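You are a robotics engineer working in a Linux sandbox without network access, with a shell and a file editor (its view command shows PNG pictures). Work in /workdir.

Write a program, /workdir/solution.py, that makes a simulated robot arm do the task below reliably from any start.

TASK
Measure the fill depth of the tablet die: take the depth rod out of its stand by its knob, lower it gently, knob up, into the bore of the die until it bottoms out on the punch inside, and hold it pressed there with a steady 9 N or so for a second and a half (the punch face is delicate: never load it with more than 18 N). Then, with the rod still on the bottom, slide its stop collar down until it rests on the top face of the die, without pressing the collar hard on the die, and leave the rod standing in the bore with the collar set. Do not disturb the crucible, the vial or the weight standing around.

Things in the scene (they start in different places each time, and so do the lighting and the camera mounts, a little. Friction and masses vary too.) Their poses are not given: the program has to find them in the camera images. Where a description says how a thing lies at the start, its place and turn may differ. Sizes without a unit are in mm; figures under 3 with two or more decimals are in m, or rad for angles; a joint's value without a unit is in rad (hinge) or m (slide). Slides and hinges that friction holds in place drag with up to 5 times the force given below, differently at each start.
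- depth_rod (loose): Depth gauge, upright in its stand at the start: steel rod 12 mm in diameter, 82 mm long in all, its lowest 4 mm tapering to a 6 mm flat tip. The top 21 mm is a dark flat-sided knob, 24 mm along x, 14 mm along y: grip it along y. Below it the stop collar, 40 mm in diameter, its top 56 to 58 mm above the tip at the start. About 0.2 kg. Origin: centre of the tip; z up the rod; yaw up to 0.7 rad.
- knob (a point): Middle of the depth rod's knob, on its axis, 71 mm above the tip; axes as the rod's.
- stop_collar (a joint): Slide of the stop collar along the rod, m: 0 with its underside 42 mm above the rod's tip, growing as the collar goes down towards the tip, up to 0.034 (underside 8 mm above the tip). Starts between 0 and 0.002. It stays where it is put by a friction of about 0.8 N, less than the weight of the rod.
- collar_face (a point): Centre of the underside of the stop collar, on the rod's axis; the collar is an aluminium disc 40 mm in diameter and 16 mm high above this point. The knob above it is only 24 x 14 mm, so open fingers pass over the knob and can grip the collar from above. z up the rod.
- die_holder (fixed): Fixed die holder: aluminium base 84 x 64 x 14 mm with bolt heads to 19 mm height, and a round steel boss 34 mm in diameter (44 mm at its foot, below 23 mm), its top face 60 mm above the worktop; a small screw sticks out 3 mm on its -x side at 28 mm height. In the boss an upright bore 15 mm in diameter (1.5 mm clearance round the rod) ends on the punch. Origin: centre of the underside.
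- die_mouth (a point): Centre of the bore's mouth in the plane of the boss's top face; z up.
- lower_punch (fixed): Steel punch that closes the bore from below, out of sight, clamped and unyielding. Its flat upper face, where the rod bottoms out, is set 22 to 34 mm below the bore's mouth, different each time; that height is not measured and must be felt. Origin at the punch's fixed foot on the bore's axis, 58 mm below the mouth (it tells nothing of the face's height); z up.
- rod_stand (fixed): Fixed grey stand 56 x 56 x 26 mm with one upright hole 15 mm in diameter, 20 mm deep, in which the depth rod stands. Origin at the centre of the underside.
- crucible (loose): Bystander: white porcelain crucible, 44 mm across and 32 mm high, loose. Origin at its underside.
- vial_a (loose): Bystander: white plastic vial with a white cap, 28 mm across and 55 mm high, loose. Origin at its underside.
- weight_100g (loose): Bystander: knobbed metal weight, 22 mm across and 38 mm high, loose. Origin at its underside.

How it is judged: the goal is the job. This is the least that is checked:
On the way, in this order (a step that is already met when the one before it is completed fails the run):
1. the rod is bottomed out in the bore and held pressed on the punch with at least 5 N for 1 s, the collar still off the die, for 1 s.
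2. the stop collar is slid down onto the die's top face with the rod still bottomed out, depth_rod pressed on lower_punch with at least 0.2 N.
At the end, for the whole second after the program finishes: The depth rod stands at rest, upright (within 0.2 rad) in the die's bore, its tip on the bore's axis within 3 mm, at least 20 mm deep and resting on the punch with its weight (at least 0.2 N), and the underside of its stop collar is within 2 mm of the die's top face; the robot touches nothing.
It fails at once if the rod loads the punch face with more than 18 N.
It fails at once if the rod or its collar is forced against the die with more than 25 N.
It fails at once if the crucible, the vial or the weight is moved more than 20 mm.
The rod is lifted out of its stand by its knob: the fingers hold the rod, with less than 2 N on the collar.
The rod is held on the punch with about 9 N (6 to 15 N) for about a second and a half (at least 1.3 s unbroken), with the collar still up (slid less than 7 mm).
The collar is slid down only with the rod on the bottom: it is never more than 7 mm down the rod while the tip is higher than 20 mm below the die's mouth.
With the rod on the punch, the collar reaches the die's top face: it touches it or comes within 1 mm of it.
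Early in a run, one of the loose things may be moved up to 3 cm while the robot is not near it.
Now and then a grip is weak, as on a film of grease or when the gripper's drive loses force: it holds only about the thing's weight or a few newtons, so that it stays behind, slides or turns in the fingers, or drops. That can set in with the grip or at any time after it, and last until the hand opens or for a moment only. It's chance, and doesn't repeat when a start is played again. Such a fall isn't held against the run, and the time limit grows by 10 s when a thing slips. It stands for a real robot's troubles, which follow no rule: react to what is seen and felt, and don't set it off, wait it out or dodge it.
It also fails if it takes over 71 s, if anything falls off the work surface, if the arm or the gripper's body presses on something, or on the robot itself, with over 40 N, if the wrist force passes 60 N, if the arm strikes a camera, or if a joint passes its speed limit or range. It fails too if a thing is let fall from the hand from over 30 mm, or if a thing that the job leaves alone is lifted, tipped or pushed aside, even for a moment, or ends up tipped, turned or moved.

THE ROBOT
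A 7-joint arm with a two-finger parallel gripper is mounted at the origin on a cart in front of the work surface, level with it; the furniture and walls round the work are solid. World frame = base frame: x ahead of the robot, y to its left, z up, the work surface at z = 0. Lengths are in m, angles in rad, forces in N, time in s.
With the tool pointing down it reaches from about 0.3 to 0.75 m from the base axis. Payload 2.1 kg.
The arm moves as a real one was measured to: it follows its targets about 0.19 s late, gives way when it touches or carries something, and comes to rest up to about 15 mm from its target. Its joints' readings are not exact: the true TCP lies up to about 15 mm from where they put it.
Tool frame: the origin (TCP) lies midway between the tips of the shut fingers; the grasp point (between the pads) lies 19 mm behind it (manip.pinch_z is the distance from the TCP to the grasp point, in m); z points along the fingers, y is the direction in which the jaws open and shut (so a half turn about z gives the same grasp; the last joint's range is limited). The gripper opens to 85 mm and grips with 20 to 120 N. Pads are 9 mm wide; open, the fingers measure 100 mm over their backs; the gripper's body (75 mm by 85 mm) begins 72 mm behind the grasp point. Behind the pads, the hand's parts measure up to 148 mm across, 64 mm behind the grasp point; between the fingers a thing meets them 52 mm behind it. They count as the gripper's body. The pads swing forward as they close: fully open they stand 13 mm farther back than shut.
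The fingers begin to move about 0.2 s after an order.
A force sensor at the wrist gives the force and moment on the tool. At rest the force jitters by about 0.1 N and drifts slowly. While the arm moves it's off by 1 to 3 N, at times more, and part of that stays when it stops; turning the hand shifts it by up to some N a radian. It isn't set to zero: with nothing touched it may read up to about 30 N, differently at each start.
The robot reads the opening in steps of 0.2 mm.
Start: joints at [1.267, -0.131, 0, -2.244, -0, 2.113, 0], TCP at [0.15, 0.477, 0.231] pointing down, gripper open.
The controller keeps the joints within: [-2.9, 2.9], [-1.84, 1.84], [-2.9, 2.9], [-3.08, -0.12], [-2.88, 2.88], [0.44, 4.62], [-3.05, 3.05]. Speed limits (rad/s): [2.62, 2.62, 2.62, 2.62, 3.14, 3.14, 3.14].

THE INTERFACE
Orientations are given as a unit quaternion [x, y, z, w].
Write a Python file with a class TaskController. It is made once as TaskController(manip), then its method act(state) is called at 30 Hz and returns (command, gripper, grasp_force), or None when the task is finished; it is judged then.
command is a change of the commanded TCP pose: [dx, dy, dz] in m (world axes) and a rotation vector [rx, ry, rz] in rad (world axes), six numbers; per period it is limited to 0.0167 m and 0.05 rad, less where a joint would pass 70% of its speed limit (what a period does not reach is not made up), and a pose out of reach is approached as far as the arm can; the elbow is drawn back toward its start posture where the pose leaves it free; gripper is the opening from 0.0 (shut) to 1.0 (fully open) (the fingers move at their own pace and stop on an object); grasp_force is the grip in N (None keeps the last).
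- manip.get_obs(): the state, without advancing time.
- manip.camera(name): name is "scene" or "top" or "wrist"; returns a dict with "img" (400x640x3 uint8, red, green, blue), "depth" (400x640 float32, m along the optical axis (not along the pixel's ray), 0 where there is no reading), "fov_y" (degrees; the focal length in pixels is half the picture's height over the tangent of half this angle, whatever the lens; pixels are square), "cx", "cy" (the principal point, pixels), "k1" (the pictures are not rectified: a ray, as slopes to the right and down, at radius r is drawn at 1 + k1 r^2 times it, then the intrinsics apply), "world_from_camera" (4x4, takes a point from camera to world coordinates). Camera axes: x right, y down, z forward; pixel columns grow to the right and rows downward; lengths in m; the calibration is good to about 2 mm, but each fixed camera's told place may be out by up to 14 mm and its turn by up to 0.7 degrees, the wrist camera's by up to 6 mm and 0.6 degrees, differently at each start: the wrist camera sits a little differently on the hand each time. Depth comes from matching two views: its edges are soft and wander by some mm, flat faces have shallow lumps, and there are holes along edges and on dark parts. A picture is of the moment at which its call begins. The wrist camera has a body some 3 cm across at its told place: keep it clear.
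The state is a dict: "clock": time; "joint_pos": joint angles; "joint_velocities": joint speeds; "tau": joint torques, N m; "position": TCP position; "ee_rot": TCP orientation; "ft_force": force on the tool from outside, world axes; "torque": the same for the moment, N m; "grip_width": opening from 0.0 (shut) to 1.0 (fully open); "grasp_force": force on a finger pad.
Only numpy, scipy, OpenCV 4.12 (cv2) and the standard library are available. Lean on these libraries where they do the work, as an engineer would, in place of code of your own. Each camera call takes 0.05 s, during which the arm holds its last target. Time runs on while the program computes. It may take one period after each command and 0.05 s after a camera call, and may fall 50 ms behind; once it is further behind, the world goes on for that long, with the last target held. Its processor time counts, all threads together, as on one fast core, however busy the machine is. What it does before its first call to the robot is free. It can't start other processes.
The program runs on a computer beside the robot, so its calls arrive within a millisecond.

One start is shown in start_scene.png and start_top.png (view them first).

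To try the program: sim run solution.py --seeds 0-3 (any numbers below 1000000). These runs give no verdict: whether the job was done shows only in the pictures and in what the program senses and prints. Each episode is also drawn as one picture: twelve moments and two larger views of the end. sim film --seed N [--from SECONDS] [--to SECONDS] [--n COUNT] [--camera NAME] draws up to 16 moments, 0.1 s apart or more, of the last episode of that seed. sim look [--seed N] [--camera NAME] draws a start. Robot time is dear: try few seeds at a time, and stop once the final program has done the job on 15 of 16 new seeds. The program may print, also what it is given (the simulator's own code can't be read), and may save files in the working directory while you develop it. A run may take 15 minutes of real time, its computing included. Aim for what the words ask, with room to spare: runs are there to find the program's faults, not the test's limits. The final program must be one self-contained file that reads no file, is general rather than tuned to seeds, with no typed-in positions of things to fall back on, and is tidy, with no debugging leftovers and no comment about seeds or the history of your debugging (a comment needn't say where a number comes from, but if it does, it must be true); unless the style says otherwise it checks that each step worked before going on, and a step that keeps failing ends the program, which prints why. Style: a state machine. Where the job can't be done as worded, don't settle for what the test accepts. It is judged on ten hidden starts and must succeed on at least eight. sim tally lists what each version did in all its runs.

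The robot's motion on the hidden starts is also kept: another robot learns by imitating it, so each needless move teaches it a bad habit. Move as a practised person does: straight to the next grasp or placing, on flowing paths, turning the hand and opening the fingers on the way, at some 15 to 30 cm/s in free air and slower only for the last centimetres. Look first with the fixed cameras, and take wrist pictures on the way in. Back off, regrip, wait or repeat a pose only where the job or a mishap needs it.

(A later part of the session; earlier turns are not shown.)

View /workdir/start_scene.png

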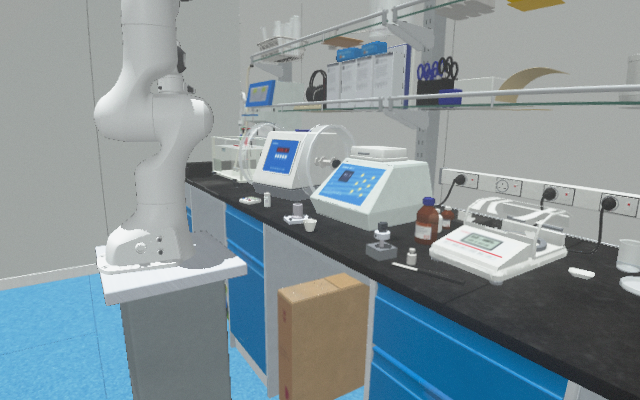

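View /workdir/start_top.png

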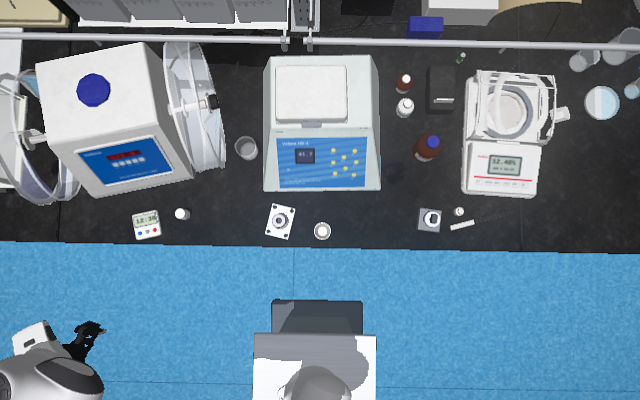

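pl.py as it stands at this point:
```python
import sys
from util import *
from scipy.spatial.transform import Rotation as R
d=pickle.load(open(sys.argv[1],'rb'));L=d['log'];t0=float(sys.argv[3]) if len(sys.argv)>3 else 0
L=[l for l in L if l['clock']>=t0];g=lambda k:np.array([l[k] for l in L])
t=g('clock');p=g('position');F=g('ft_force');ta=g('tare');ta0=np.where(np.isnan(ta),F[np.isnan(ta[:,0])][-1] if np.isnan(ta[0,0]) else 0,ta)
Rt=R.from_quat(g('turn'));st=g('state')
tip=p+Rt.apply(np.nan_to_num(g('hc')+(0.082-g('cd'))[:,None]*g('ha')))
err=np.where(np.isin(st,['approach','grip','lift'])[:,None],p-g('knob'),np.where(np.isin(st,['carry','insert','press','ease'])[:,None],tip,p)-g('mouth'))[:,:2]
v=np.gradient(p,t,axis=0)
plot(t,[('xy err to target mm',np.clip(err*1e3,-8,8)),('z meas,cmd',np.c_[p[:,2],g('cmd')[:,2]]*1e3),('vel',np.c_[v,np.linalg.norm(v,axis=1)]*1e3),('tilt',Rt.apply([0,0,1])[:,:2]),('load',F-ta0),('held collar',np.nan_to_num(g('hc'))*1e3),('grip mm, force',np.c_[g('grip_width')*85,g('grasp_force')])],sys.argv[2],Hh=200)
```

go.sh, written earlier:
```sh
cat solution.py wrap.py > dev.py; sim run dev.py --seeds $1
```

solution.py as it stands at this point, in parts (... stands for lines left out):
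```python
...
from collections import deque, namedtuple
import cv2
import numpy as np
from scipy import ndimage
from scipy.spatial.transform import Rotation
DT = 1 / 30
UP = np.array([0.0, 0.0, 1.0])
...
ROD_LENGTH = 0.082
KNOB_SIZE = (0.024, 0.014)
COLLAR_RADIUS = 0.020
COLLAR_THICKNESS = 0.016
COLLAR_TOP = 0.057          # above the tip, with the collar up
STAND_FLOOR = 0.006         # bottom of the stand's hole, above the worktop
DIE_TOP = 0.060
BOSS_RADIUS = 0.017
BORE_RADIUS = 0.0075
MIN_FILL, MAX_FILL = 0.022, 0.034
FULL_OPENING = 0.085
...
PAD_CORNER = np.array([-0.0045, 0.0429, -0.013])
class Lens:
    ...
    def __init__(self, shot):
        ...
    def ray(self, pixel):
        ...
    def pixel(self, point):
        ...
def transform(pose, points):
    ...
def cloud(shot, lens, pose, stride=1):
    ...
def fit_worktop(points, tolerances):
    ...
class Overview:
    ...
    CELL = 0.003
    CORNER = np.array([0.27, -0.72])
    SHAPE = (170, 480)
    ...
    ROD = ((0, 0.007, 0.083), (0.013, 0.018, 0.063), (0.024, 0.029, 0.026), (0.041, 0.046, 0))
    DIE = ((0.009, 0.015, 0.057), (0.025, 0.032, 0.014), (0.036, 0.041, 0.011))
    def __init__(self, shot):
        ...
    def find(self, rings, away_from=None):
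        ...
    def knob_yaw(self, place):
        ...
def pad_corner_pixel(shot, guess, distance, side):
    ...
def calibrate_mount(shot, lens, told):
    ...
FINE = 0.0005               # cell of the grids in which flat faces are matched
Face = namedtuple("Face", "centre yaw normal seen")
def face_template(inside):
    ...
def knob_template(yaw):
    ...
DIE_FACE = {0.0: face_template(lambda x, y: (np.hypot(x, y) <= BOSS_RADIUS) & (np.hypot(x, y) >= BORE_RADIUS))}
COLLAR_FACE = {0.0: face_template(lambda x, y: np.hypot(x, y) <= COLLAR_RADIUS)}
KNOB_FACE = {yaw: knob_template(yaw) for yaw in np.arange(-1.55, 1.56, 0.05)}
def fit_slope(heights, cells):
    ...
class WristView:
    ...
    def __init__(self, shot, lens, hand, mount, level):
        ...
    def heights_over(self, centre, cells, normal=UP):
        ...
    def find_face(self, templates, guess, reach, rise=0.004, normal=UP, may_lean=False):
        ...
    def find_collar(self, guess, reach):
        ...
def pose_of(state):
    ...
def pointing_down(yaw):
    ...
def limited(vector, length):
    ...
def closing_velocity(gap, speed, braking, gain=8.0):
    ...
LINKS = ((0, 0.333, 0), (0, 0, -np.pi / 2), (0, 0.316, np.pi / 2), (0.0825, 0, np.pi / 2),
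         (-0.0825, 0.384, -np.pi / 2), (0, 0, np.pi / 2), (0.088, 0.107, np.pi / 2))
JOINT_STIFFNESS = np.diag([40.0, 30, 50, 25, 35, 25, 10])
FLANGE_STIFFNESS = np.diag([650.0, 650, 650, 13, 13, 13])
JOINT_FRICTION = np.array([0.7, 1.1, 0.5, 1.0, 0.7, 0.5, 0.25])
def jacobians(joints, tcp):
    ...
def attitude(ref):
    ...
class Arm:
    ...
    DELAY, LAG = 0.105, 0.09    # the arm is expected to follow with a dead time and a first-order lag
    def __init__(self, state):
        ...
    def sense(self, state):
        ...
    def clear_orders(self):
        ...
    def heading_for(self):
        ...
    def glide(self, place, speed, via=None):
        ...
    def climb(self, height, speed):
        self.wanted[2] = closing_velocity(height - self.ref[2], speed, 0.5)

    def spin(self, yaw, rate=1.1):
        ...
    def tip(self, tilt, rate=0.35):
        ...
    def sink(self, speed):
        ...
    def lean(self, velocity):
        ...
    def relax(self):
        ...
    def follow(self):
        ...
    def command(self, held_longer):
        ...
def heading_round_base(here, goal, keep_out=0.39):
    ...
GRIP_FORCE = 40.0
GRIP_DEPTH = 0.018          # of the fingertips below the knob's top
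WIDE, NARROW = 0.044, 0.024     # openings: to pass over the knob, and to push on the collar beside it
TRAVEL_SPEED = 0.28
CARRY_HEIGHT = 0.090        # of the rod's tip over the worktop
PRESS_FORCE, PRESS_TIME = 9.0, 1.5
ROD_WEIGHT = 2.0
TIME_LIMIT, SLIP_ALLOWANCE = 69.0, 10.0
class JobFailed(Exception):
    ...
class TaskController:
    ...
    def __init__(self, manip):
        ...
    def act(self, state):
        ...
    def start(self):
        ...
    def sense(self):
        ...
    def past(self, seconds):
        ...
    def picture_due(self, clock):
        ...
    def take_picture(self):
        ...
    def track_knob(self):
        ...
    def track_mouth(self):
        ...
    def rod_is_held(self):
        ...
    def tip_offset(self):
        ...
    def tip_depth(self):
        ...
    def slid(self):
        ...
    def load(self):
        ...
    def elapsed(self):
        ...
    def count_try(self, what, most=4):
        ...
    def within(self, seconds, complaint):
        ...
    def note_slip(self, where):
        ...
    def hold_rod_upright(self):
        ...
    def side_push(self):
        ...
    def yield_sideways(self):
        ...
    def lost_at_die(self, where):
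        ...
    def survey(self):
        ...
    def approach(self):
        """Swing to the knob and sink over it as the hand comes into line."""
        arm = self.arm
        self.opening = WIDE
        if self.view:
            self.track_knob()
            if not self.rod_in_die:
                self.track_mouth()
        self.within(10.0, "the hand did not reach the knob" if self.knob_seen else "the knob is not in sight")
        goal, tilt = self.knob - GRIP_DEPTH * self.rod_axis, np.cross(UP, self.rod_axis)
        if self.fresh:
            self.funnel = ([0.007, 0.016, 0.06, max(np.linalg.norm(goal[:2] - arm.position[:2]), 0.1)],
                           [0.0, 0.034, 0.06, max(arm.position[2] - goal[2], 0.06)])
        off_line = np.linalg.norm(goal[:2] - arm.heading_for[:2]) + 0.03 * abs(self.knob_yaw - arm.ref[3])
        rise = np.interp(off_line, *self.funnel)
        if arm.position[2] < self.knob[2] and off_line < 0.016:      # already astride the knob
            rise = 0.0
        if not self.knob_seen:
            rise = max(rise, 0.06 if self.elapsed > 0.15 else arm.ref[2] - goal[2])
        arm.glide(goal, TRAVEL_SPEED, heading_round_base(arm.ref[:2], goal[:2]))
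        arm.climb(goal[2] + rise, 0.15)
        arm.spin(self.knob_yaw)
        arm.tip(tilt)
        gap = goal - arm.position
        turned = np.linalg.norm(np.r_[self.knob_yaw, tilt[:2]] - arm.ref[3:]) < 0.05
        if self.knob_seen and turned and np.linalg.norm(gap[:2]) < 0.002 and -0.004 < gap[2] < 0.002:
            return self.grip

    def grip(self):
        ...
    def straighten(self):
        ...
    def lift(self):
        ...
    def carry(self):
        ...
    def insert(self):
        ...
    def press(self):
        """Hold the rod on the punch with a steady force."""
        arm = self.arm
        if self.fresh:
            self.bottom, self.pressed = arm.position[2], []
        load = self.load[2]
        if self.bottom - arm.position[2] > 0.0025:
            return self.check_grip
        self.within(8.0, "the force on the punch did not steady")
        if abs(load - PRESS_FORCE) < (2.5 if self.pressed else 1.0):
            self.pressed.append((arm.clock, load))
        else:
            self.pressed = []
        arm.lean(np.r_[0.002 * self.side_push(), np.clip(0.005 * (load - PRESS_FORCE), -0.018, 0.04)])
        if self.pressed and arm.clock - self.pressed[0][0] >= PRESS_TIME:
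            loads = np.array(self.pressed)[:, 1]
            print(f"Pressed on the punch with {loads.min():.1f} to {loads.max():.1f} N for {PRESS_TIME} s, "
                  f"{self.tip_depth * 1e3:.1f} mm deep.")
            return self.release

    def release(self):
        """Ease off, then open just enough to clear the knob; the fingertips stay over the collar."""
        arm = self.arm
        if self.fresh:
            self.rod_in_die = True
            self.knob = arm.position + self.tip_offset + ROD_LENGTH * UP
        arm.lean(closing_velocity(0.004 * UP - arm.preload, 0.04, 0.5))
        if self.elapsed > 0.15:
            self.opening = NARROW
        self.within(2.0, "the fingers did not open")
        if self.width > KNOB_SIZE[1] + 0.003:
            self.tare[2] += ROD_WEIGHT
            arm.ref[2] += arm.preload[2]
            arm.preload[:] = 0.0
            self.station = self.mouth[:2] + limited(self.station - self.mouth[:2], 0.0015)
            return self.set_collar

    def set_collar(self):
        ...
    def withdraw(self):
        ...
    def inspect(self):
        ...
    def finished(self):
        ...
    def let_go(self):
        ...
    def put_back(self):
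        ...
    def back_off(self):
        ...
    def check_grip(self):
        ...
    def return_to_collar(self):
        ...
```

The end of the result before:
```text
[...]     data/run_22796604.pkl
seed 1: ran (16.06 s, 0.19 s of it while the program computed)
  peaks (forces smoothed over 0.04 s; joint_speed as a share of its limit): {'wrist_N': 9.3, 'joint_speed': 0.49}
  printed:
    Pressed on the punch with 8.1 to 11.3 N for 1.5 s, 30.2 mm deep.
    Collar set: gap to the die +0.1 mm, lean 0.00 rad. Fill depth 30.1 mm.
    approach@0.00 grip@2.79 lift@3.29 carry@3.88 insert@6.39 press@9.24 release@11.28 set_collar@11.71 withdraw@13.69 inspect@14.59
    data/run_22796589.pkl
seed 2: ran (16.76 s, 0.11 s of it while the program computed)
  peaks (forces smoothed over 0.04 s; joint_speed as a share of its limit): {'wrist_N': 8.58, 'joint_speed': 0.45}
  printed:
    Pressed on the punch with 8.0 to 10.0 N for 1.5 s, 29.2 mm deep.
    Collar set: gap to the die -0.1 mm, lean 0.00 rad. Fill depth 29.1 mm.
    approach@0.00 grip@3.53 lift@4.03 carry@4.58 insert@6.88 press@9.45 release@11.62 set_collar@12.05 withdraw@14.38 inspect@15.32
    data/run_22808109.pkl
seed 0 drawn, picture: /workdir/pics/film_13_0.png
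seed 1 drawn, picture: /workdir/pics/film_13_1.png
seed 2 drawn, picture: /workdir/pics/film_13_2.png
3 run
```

```bash
cd /workdir; python3 pl.py data/run_22796604.pkl a0.png; python3 pl.py data/run_22796589.pkl a1.png
```

View /workdir/a0.png

View /workdir/a1.png

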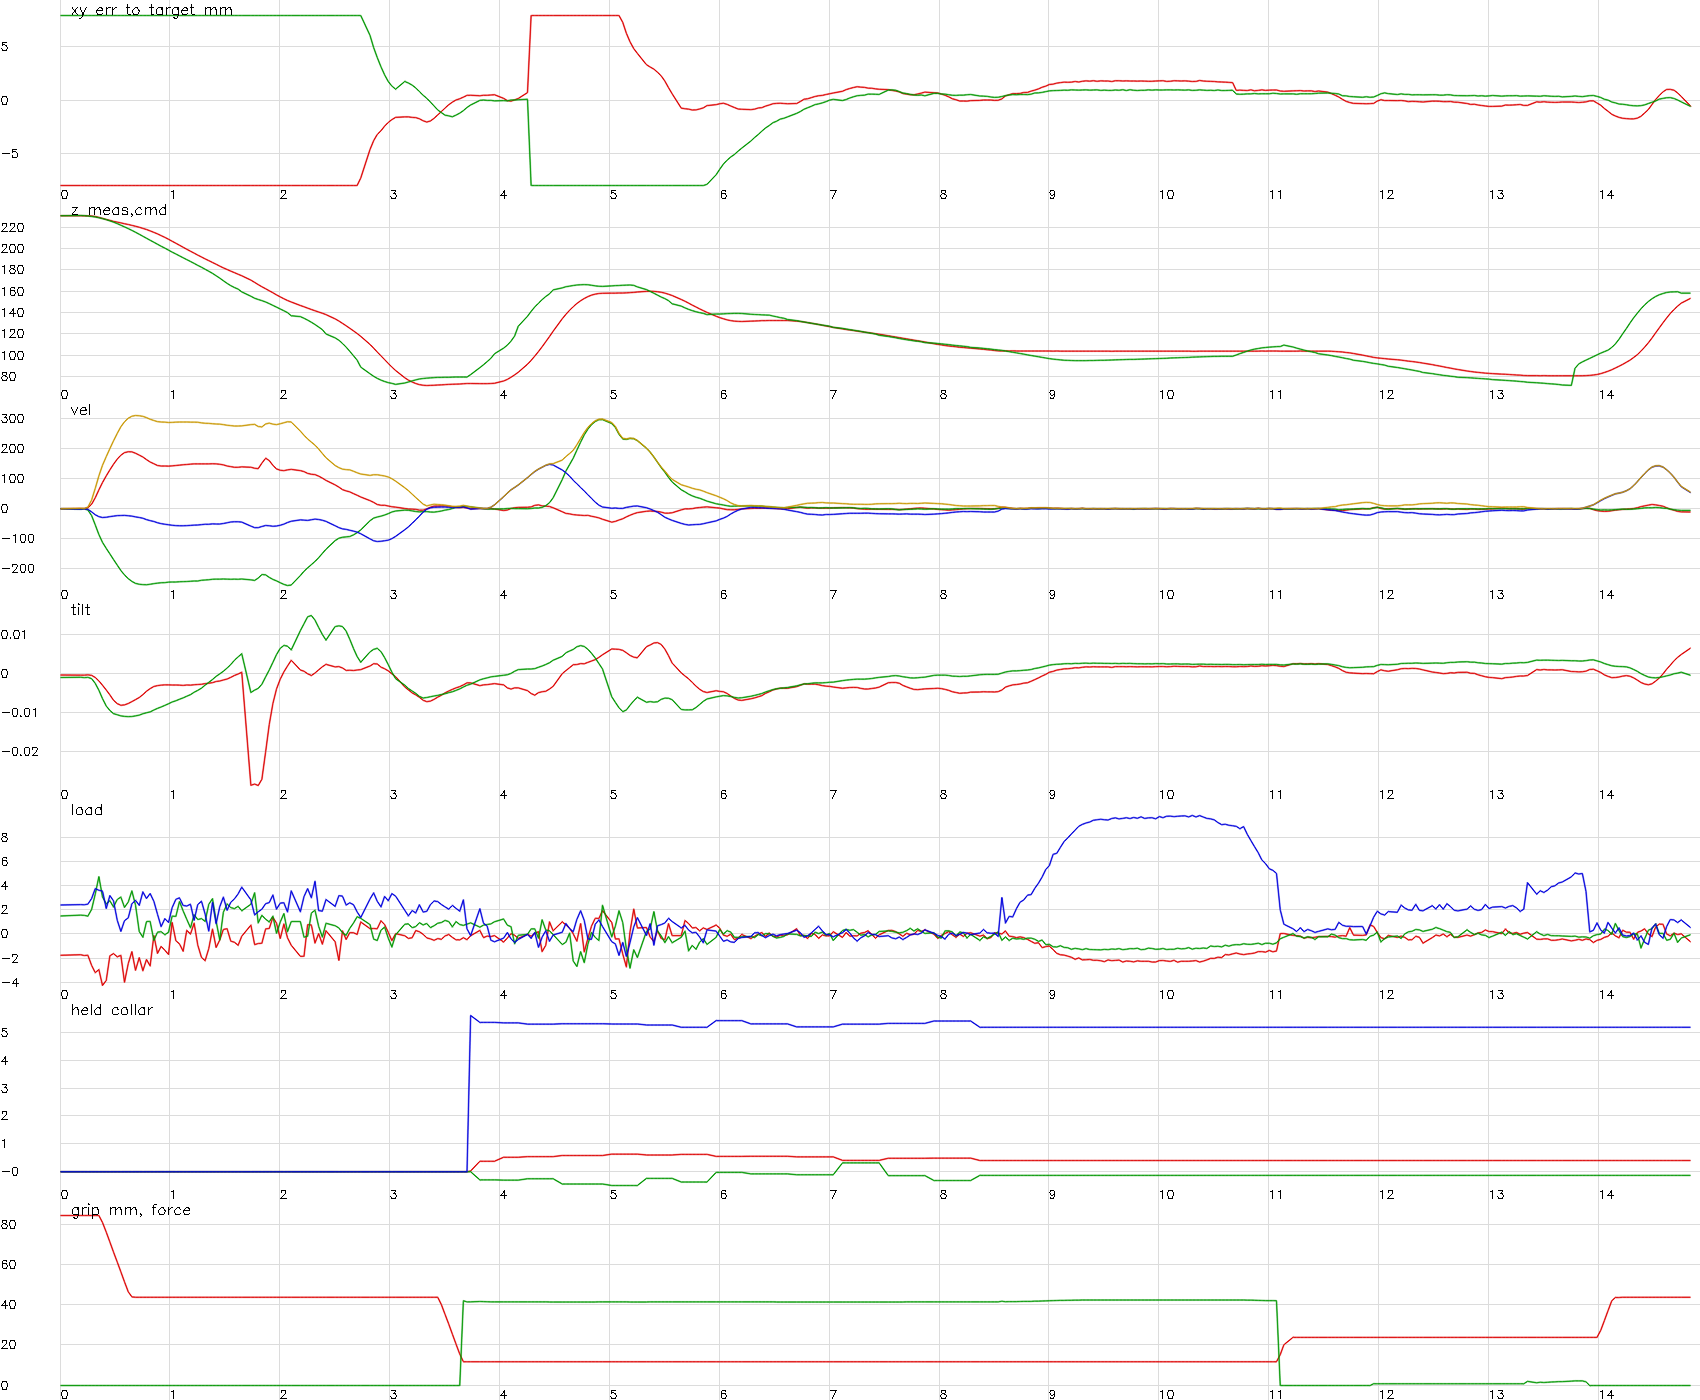

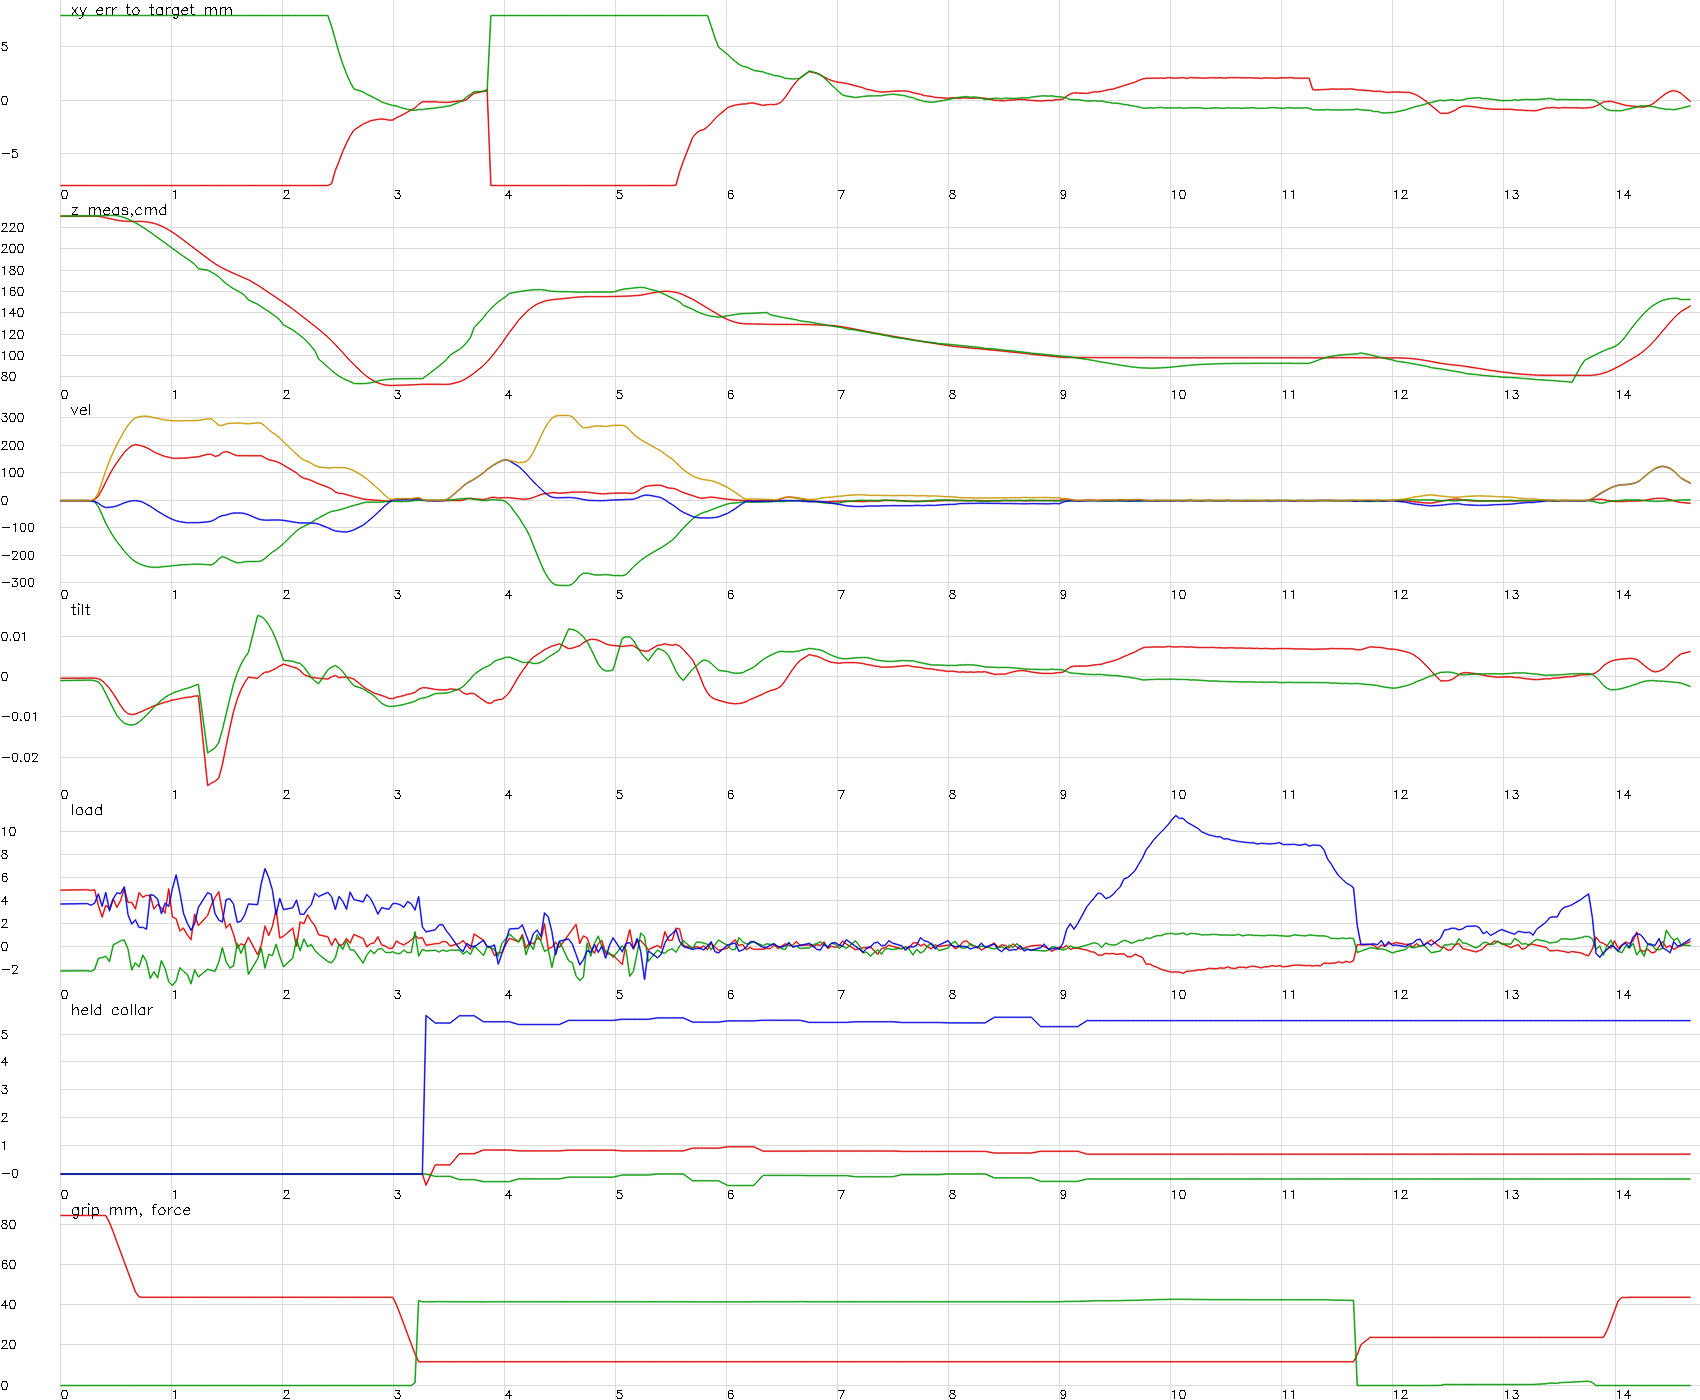

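```bash
cd /workdir; python3 - <<'E'
s=open('solution.py').read()
def rep(a,b,n=1):
    global s
    assert s.count(a)==n,(a,s.count(a))
    s=s.replace(a,b)
rep("self.wanted[2] = closing_velocity(height - self.ref[2], speed, 0.5)","""gap = height - self.ref[2]
        self.wanted[2] = closing_velocity(gap, speed, 0.5) if gap > 0 else closing_velocity(gap, speed, 0.3, 5.0)""")
rep("np.clip(0.005 * (load - PRESS_FORCE), -0.018, 0.04)","np.clip(0.0035 * (load - PRESS_FORCE), -0.018, 0.04)")
rep("0.004 * UP - arm.preload","0.002 * UP - arm.preload")
rep("-0.004 < gap[2] < 0.002","-0.003 < gap[2] < 0.0015")
open('solution.py','w').write(s)
E
rm data/run_*; sh go.sh 10-17 | grep -v drawn
```

```text
seed 10: ran (18.75 s, 0.08 s of it while the program computed)
  peaks (forces smoothed over 0.04 s; joint_speed as a share of its limit): {'wrist_N': 8.98, 'joint_speed': 0.25}
  printed:
    Pressed on the punch with 8.1 to 11.0 N for 1.5 s, 28.9 mm deep.
    Collar set: gap to the die -0.1 mm, lean 0.01 rad. Fill depth 27.6 mm.
    approach@0.00 grip@4.65 lift@5.15 carry@5.80 insert@8.67 press@11.08 release@13.62 set_collar@14.05 withdraw@16.35 inspect@17.28
    data/run_22910276.pkl
seed 11: ran (16.8 s, 0.1 s of it while the program computed)
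  peaks (forces smoothed over 0.04 s; joint_speed as a share of its limit): {'wrist_N': 7.75, 'joint_speed': 0.37}
  printed:
    Pressed on the punch with 8.0 to 10.0 N for 1.5 s, 26.3 mm deep.
    Collar set: gap to the die +0.0 mm, lean 0.00 rad. Fill depth 26.3 mm.
    approach@0.00 grip@3.55 lift@4.05 carry@4.70 insert@6.83 press@9.12 release@11.32 set_collar@11.75 withdraw@14.40 inspect@15.37
    data/run_22915900.pkl
seed 12: ran (16.37 s, 0.12 s of it while the program computed)
  peaks (forces smoothed over 0.04 s; joint_speed as a share of its limit): {'wrist_N': 8.0, 'joint_speed': 0.18}
  printed:
    Pressed on the punch with 8.0 to 10.0 N for 1.5 s, 32.7 mm deep.
    Collar set: gap to the die +0.1 mm, lean 0.00 rad. Fill depth 32.8 mm.
    approach@0.00 grip@3.20 lift@3.70 carry@4.35 insert@6.52 press@9.50 release@11.60 set_collar@12.03 withdraw@14.02 inspect@14.92
    data/run_22900552.pkl
seed 13: ran (15.75 s, 0.08 s of it while the program computed)
  peaks (forces smoothed over 0.04 s; joint_speed as a share of its limit): {'wrist_N': 7.89, 'joint_speed': 0.17}
  printed:
    Pressed on the punch with 8.3 to 9.6 N for 1.5 s, 33.0 mm deep.
    Collar set: gap to the die +0.2 mm, lean 0.00 rad. Fill depth 33.0 mm.
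    approach@0.00 grip@3.08 lift@3.58 carry@4.23 insert@6.02 press@9.18 release@11.28 set_collar@11.72 withdraw@13.38 inspect@14.28
    data/run_22900733.pkl
seed 14: ran (16.09 s, 0.12 s of it while the program computed)
  peaks (forces smoothed over 0.04 s; joint_speed as a share of its limit): {'wrist_N': 8.06, 'joint_speed': 0.45}
  printed:
    Pressed on the punch with 8.4 to 10.5 N for 1.5 s, 26.1 mm deep.
    Collar set: gap to the die +0.1 mm, lean 0.01 rad. Fill depth 26.3 mm.
    approach@0.00 grip@2.85 lift@3.35 carry@4.08 insert@6.38 press@8.67 release@10.80 set_collar@11.23 withdraw@13.67 inspect@14.63
    data/run_22966113.pkl
seed 15: ran (18.03 s, 0.05 s of it while the program computed)
  peaks (forces smoothed over 0.04 s; joint_speed as a share of its limit): {'wrist_N': 9.02, 'joint_speed': 0.24}
  printed:
    Pressed on the punch with 8.2 to 11.0 N for 1.5 s, 27.4 mm deep.
    Collar set: gap to the die +0.3 mm, lean 0.00 rad. Fill depth 27.3 mm.
    approach@0.00 grip@4.20 lift@4.70 carry@5.32 insert@8.15 press@10.53 release@12.77 set_collar@13.20 withdraw@15.67 inspect@16.60
    data/run_22996241.pkl
seed 16: ran (16.41 s, 0.07 s of it while the program computed)
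  peaks (forces smoothed over 0.04 s; joint_speed as a share of its limit): {'wrist_N': 9.12, 'joint_speed': 0.27}
  printed:
    Pressed on the punch with 8.1 to 10.8 N for 1.5 s, 32.6 mm deep.
    Collar set: gap to the die -0.1 mm, lean 0.01 rad. Fill depth 32.4 mm.
    approach@0.00 grip@3.17 lift@3.67 carry@4.32 insert@6.13 press@9.05 release@11.32 set_collar@11.75 withdraw@14.05 inspect@14.95
    data/run_22982227.pkl
seed 17: ran (17.73 s, 0.08 s of it while the program computed)
  peaks (forces smoothed over 0.04 s; joint_speed as a share of its limit): {'wrist_N': 8.05, 'joint_speed': 0.3}
  printed:
    Pressed on the punch with 8.0 to 10.0 N for 1.5 s, 33.4 mm deep.
    Collar set: gap to the die +0.1 mm, lean 0.01 rad. Fill depth 33.2 mm.
    approach@0.00 grip@3.87 lift@4.37 carry@5.02 insert@7.28 press@10.27 release@12.43 set_collar@12.87 withdraw@15.37 inspect@16.27
    data/run_22984858.pkl
8 run
```

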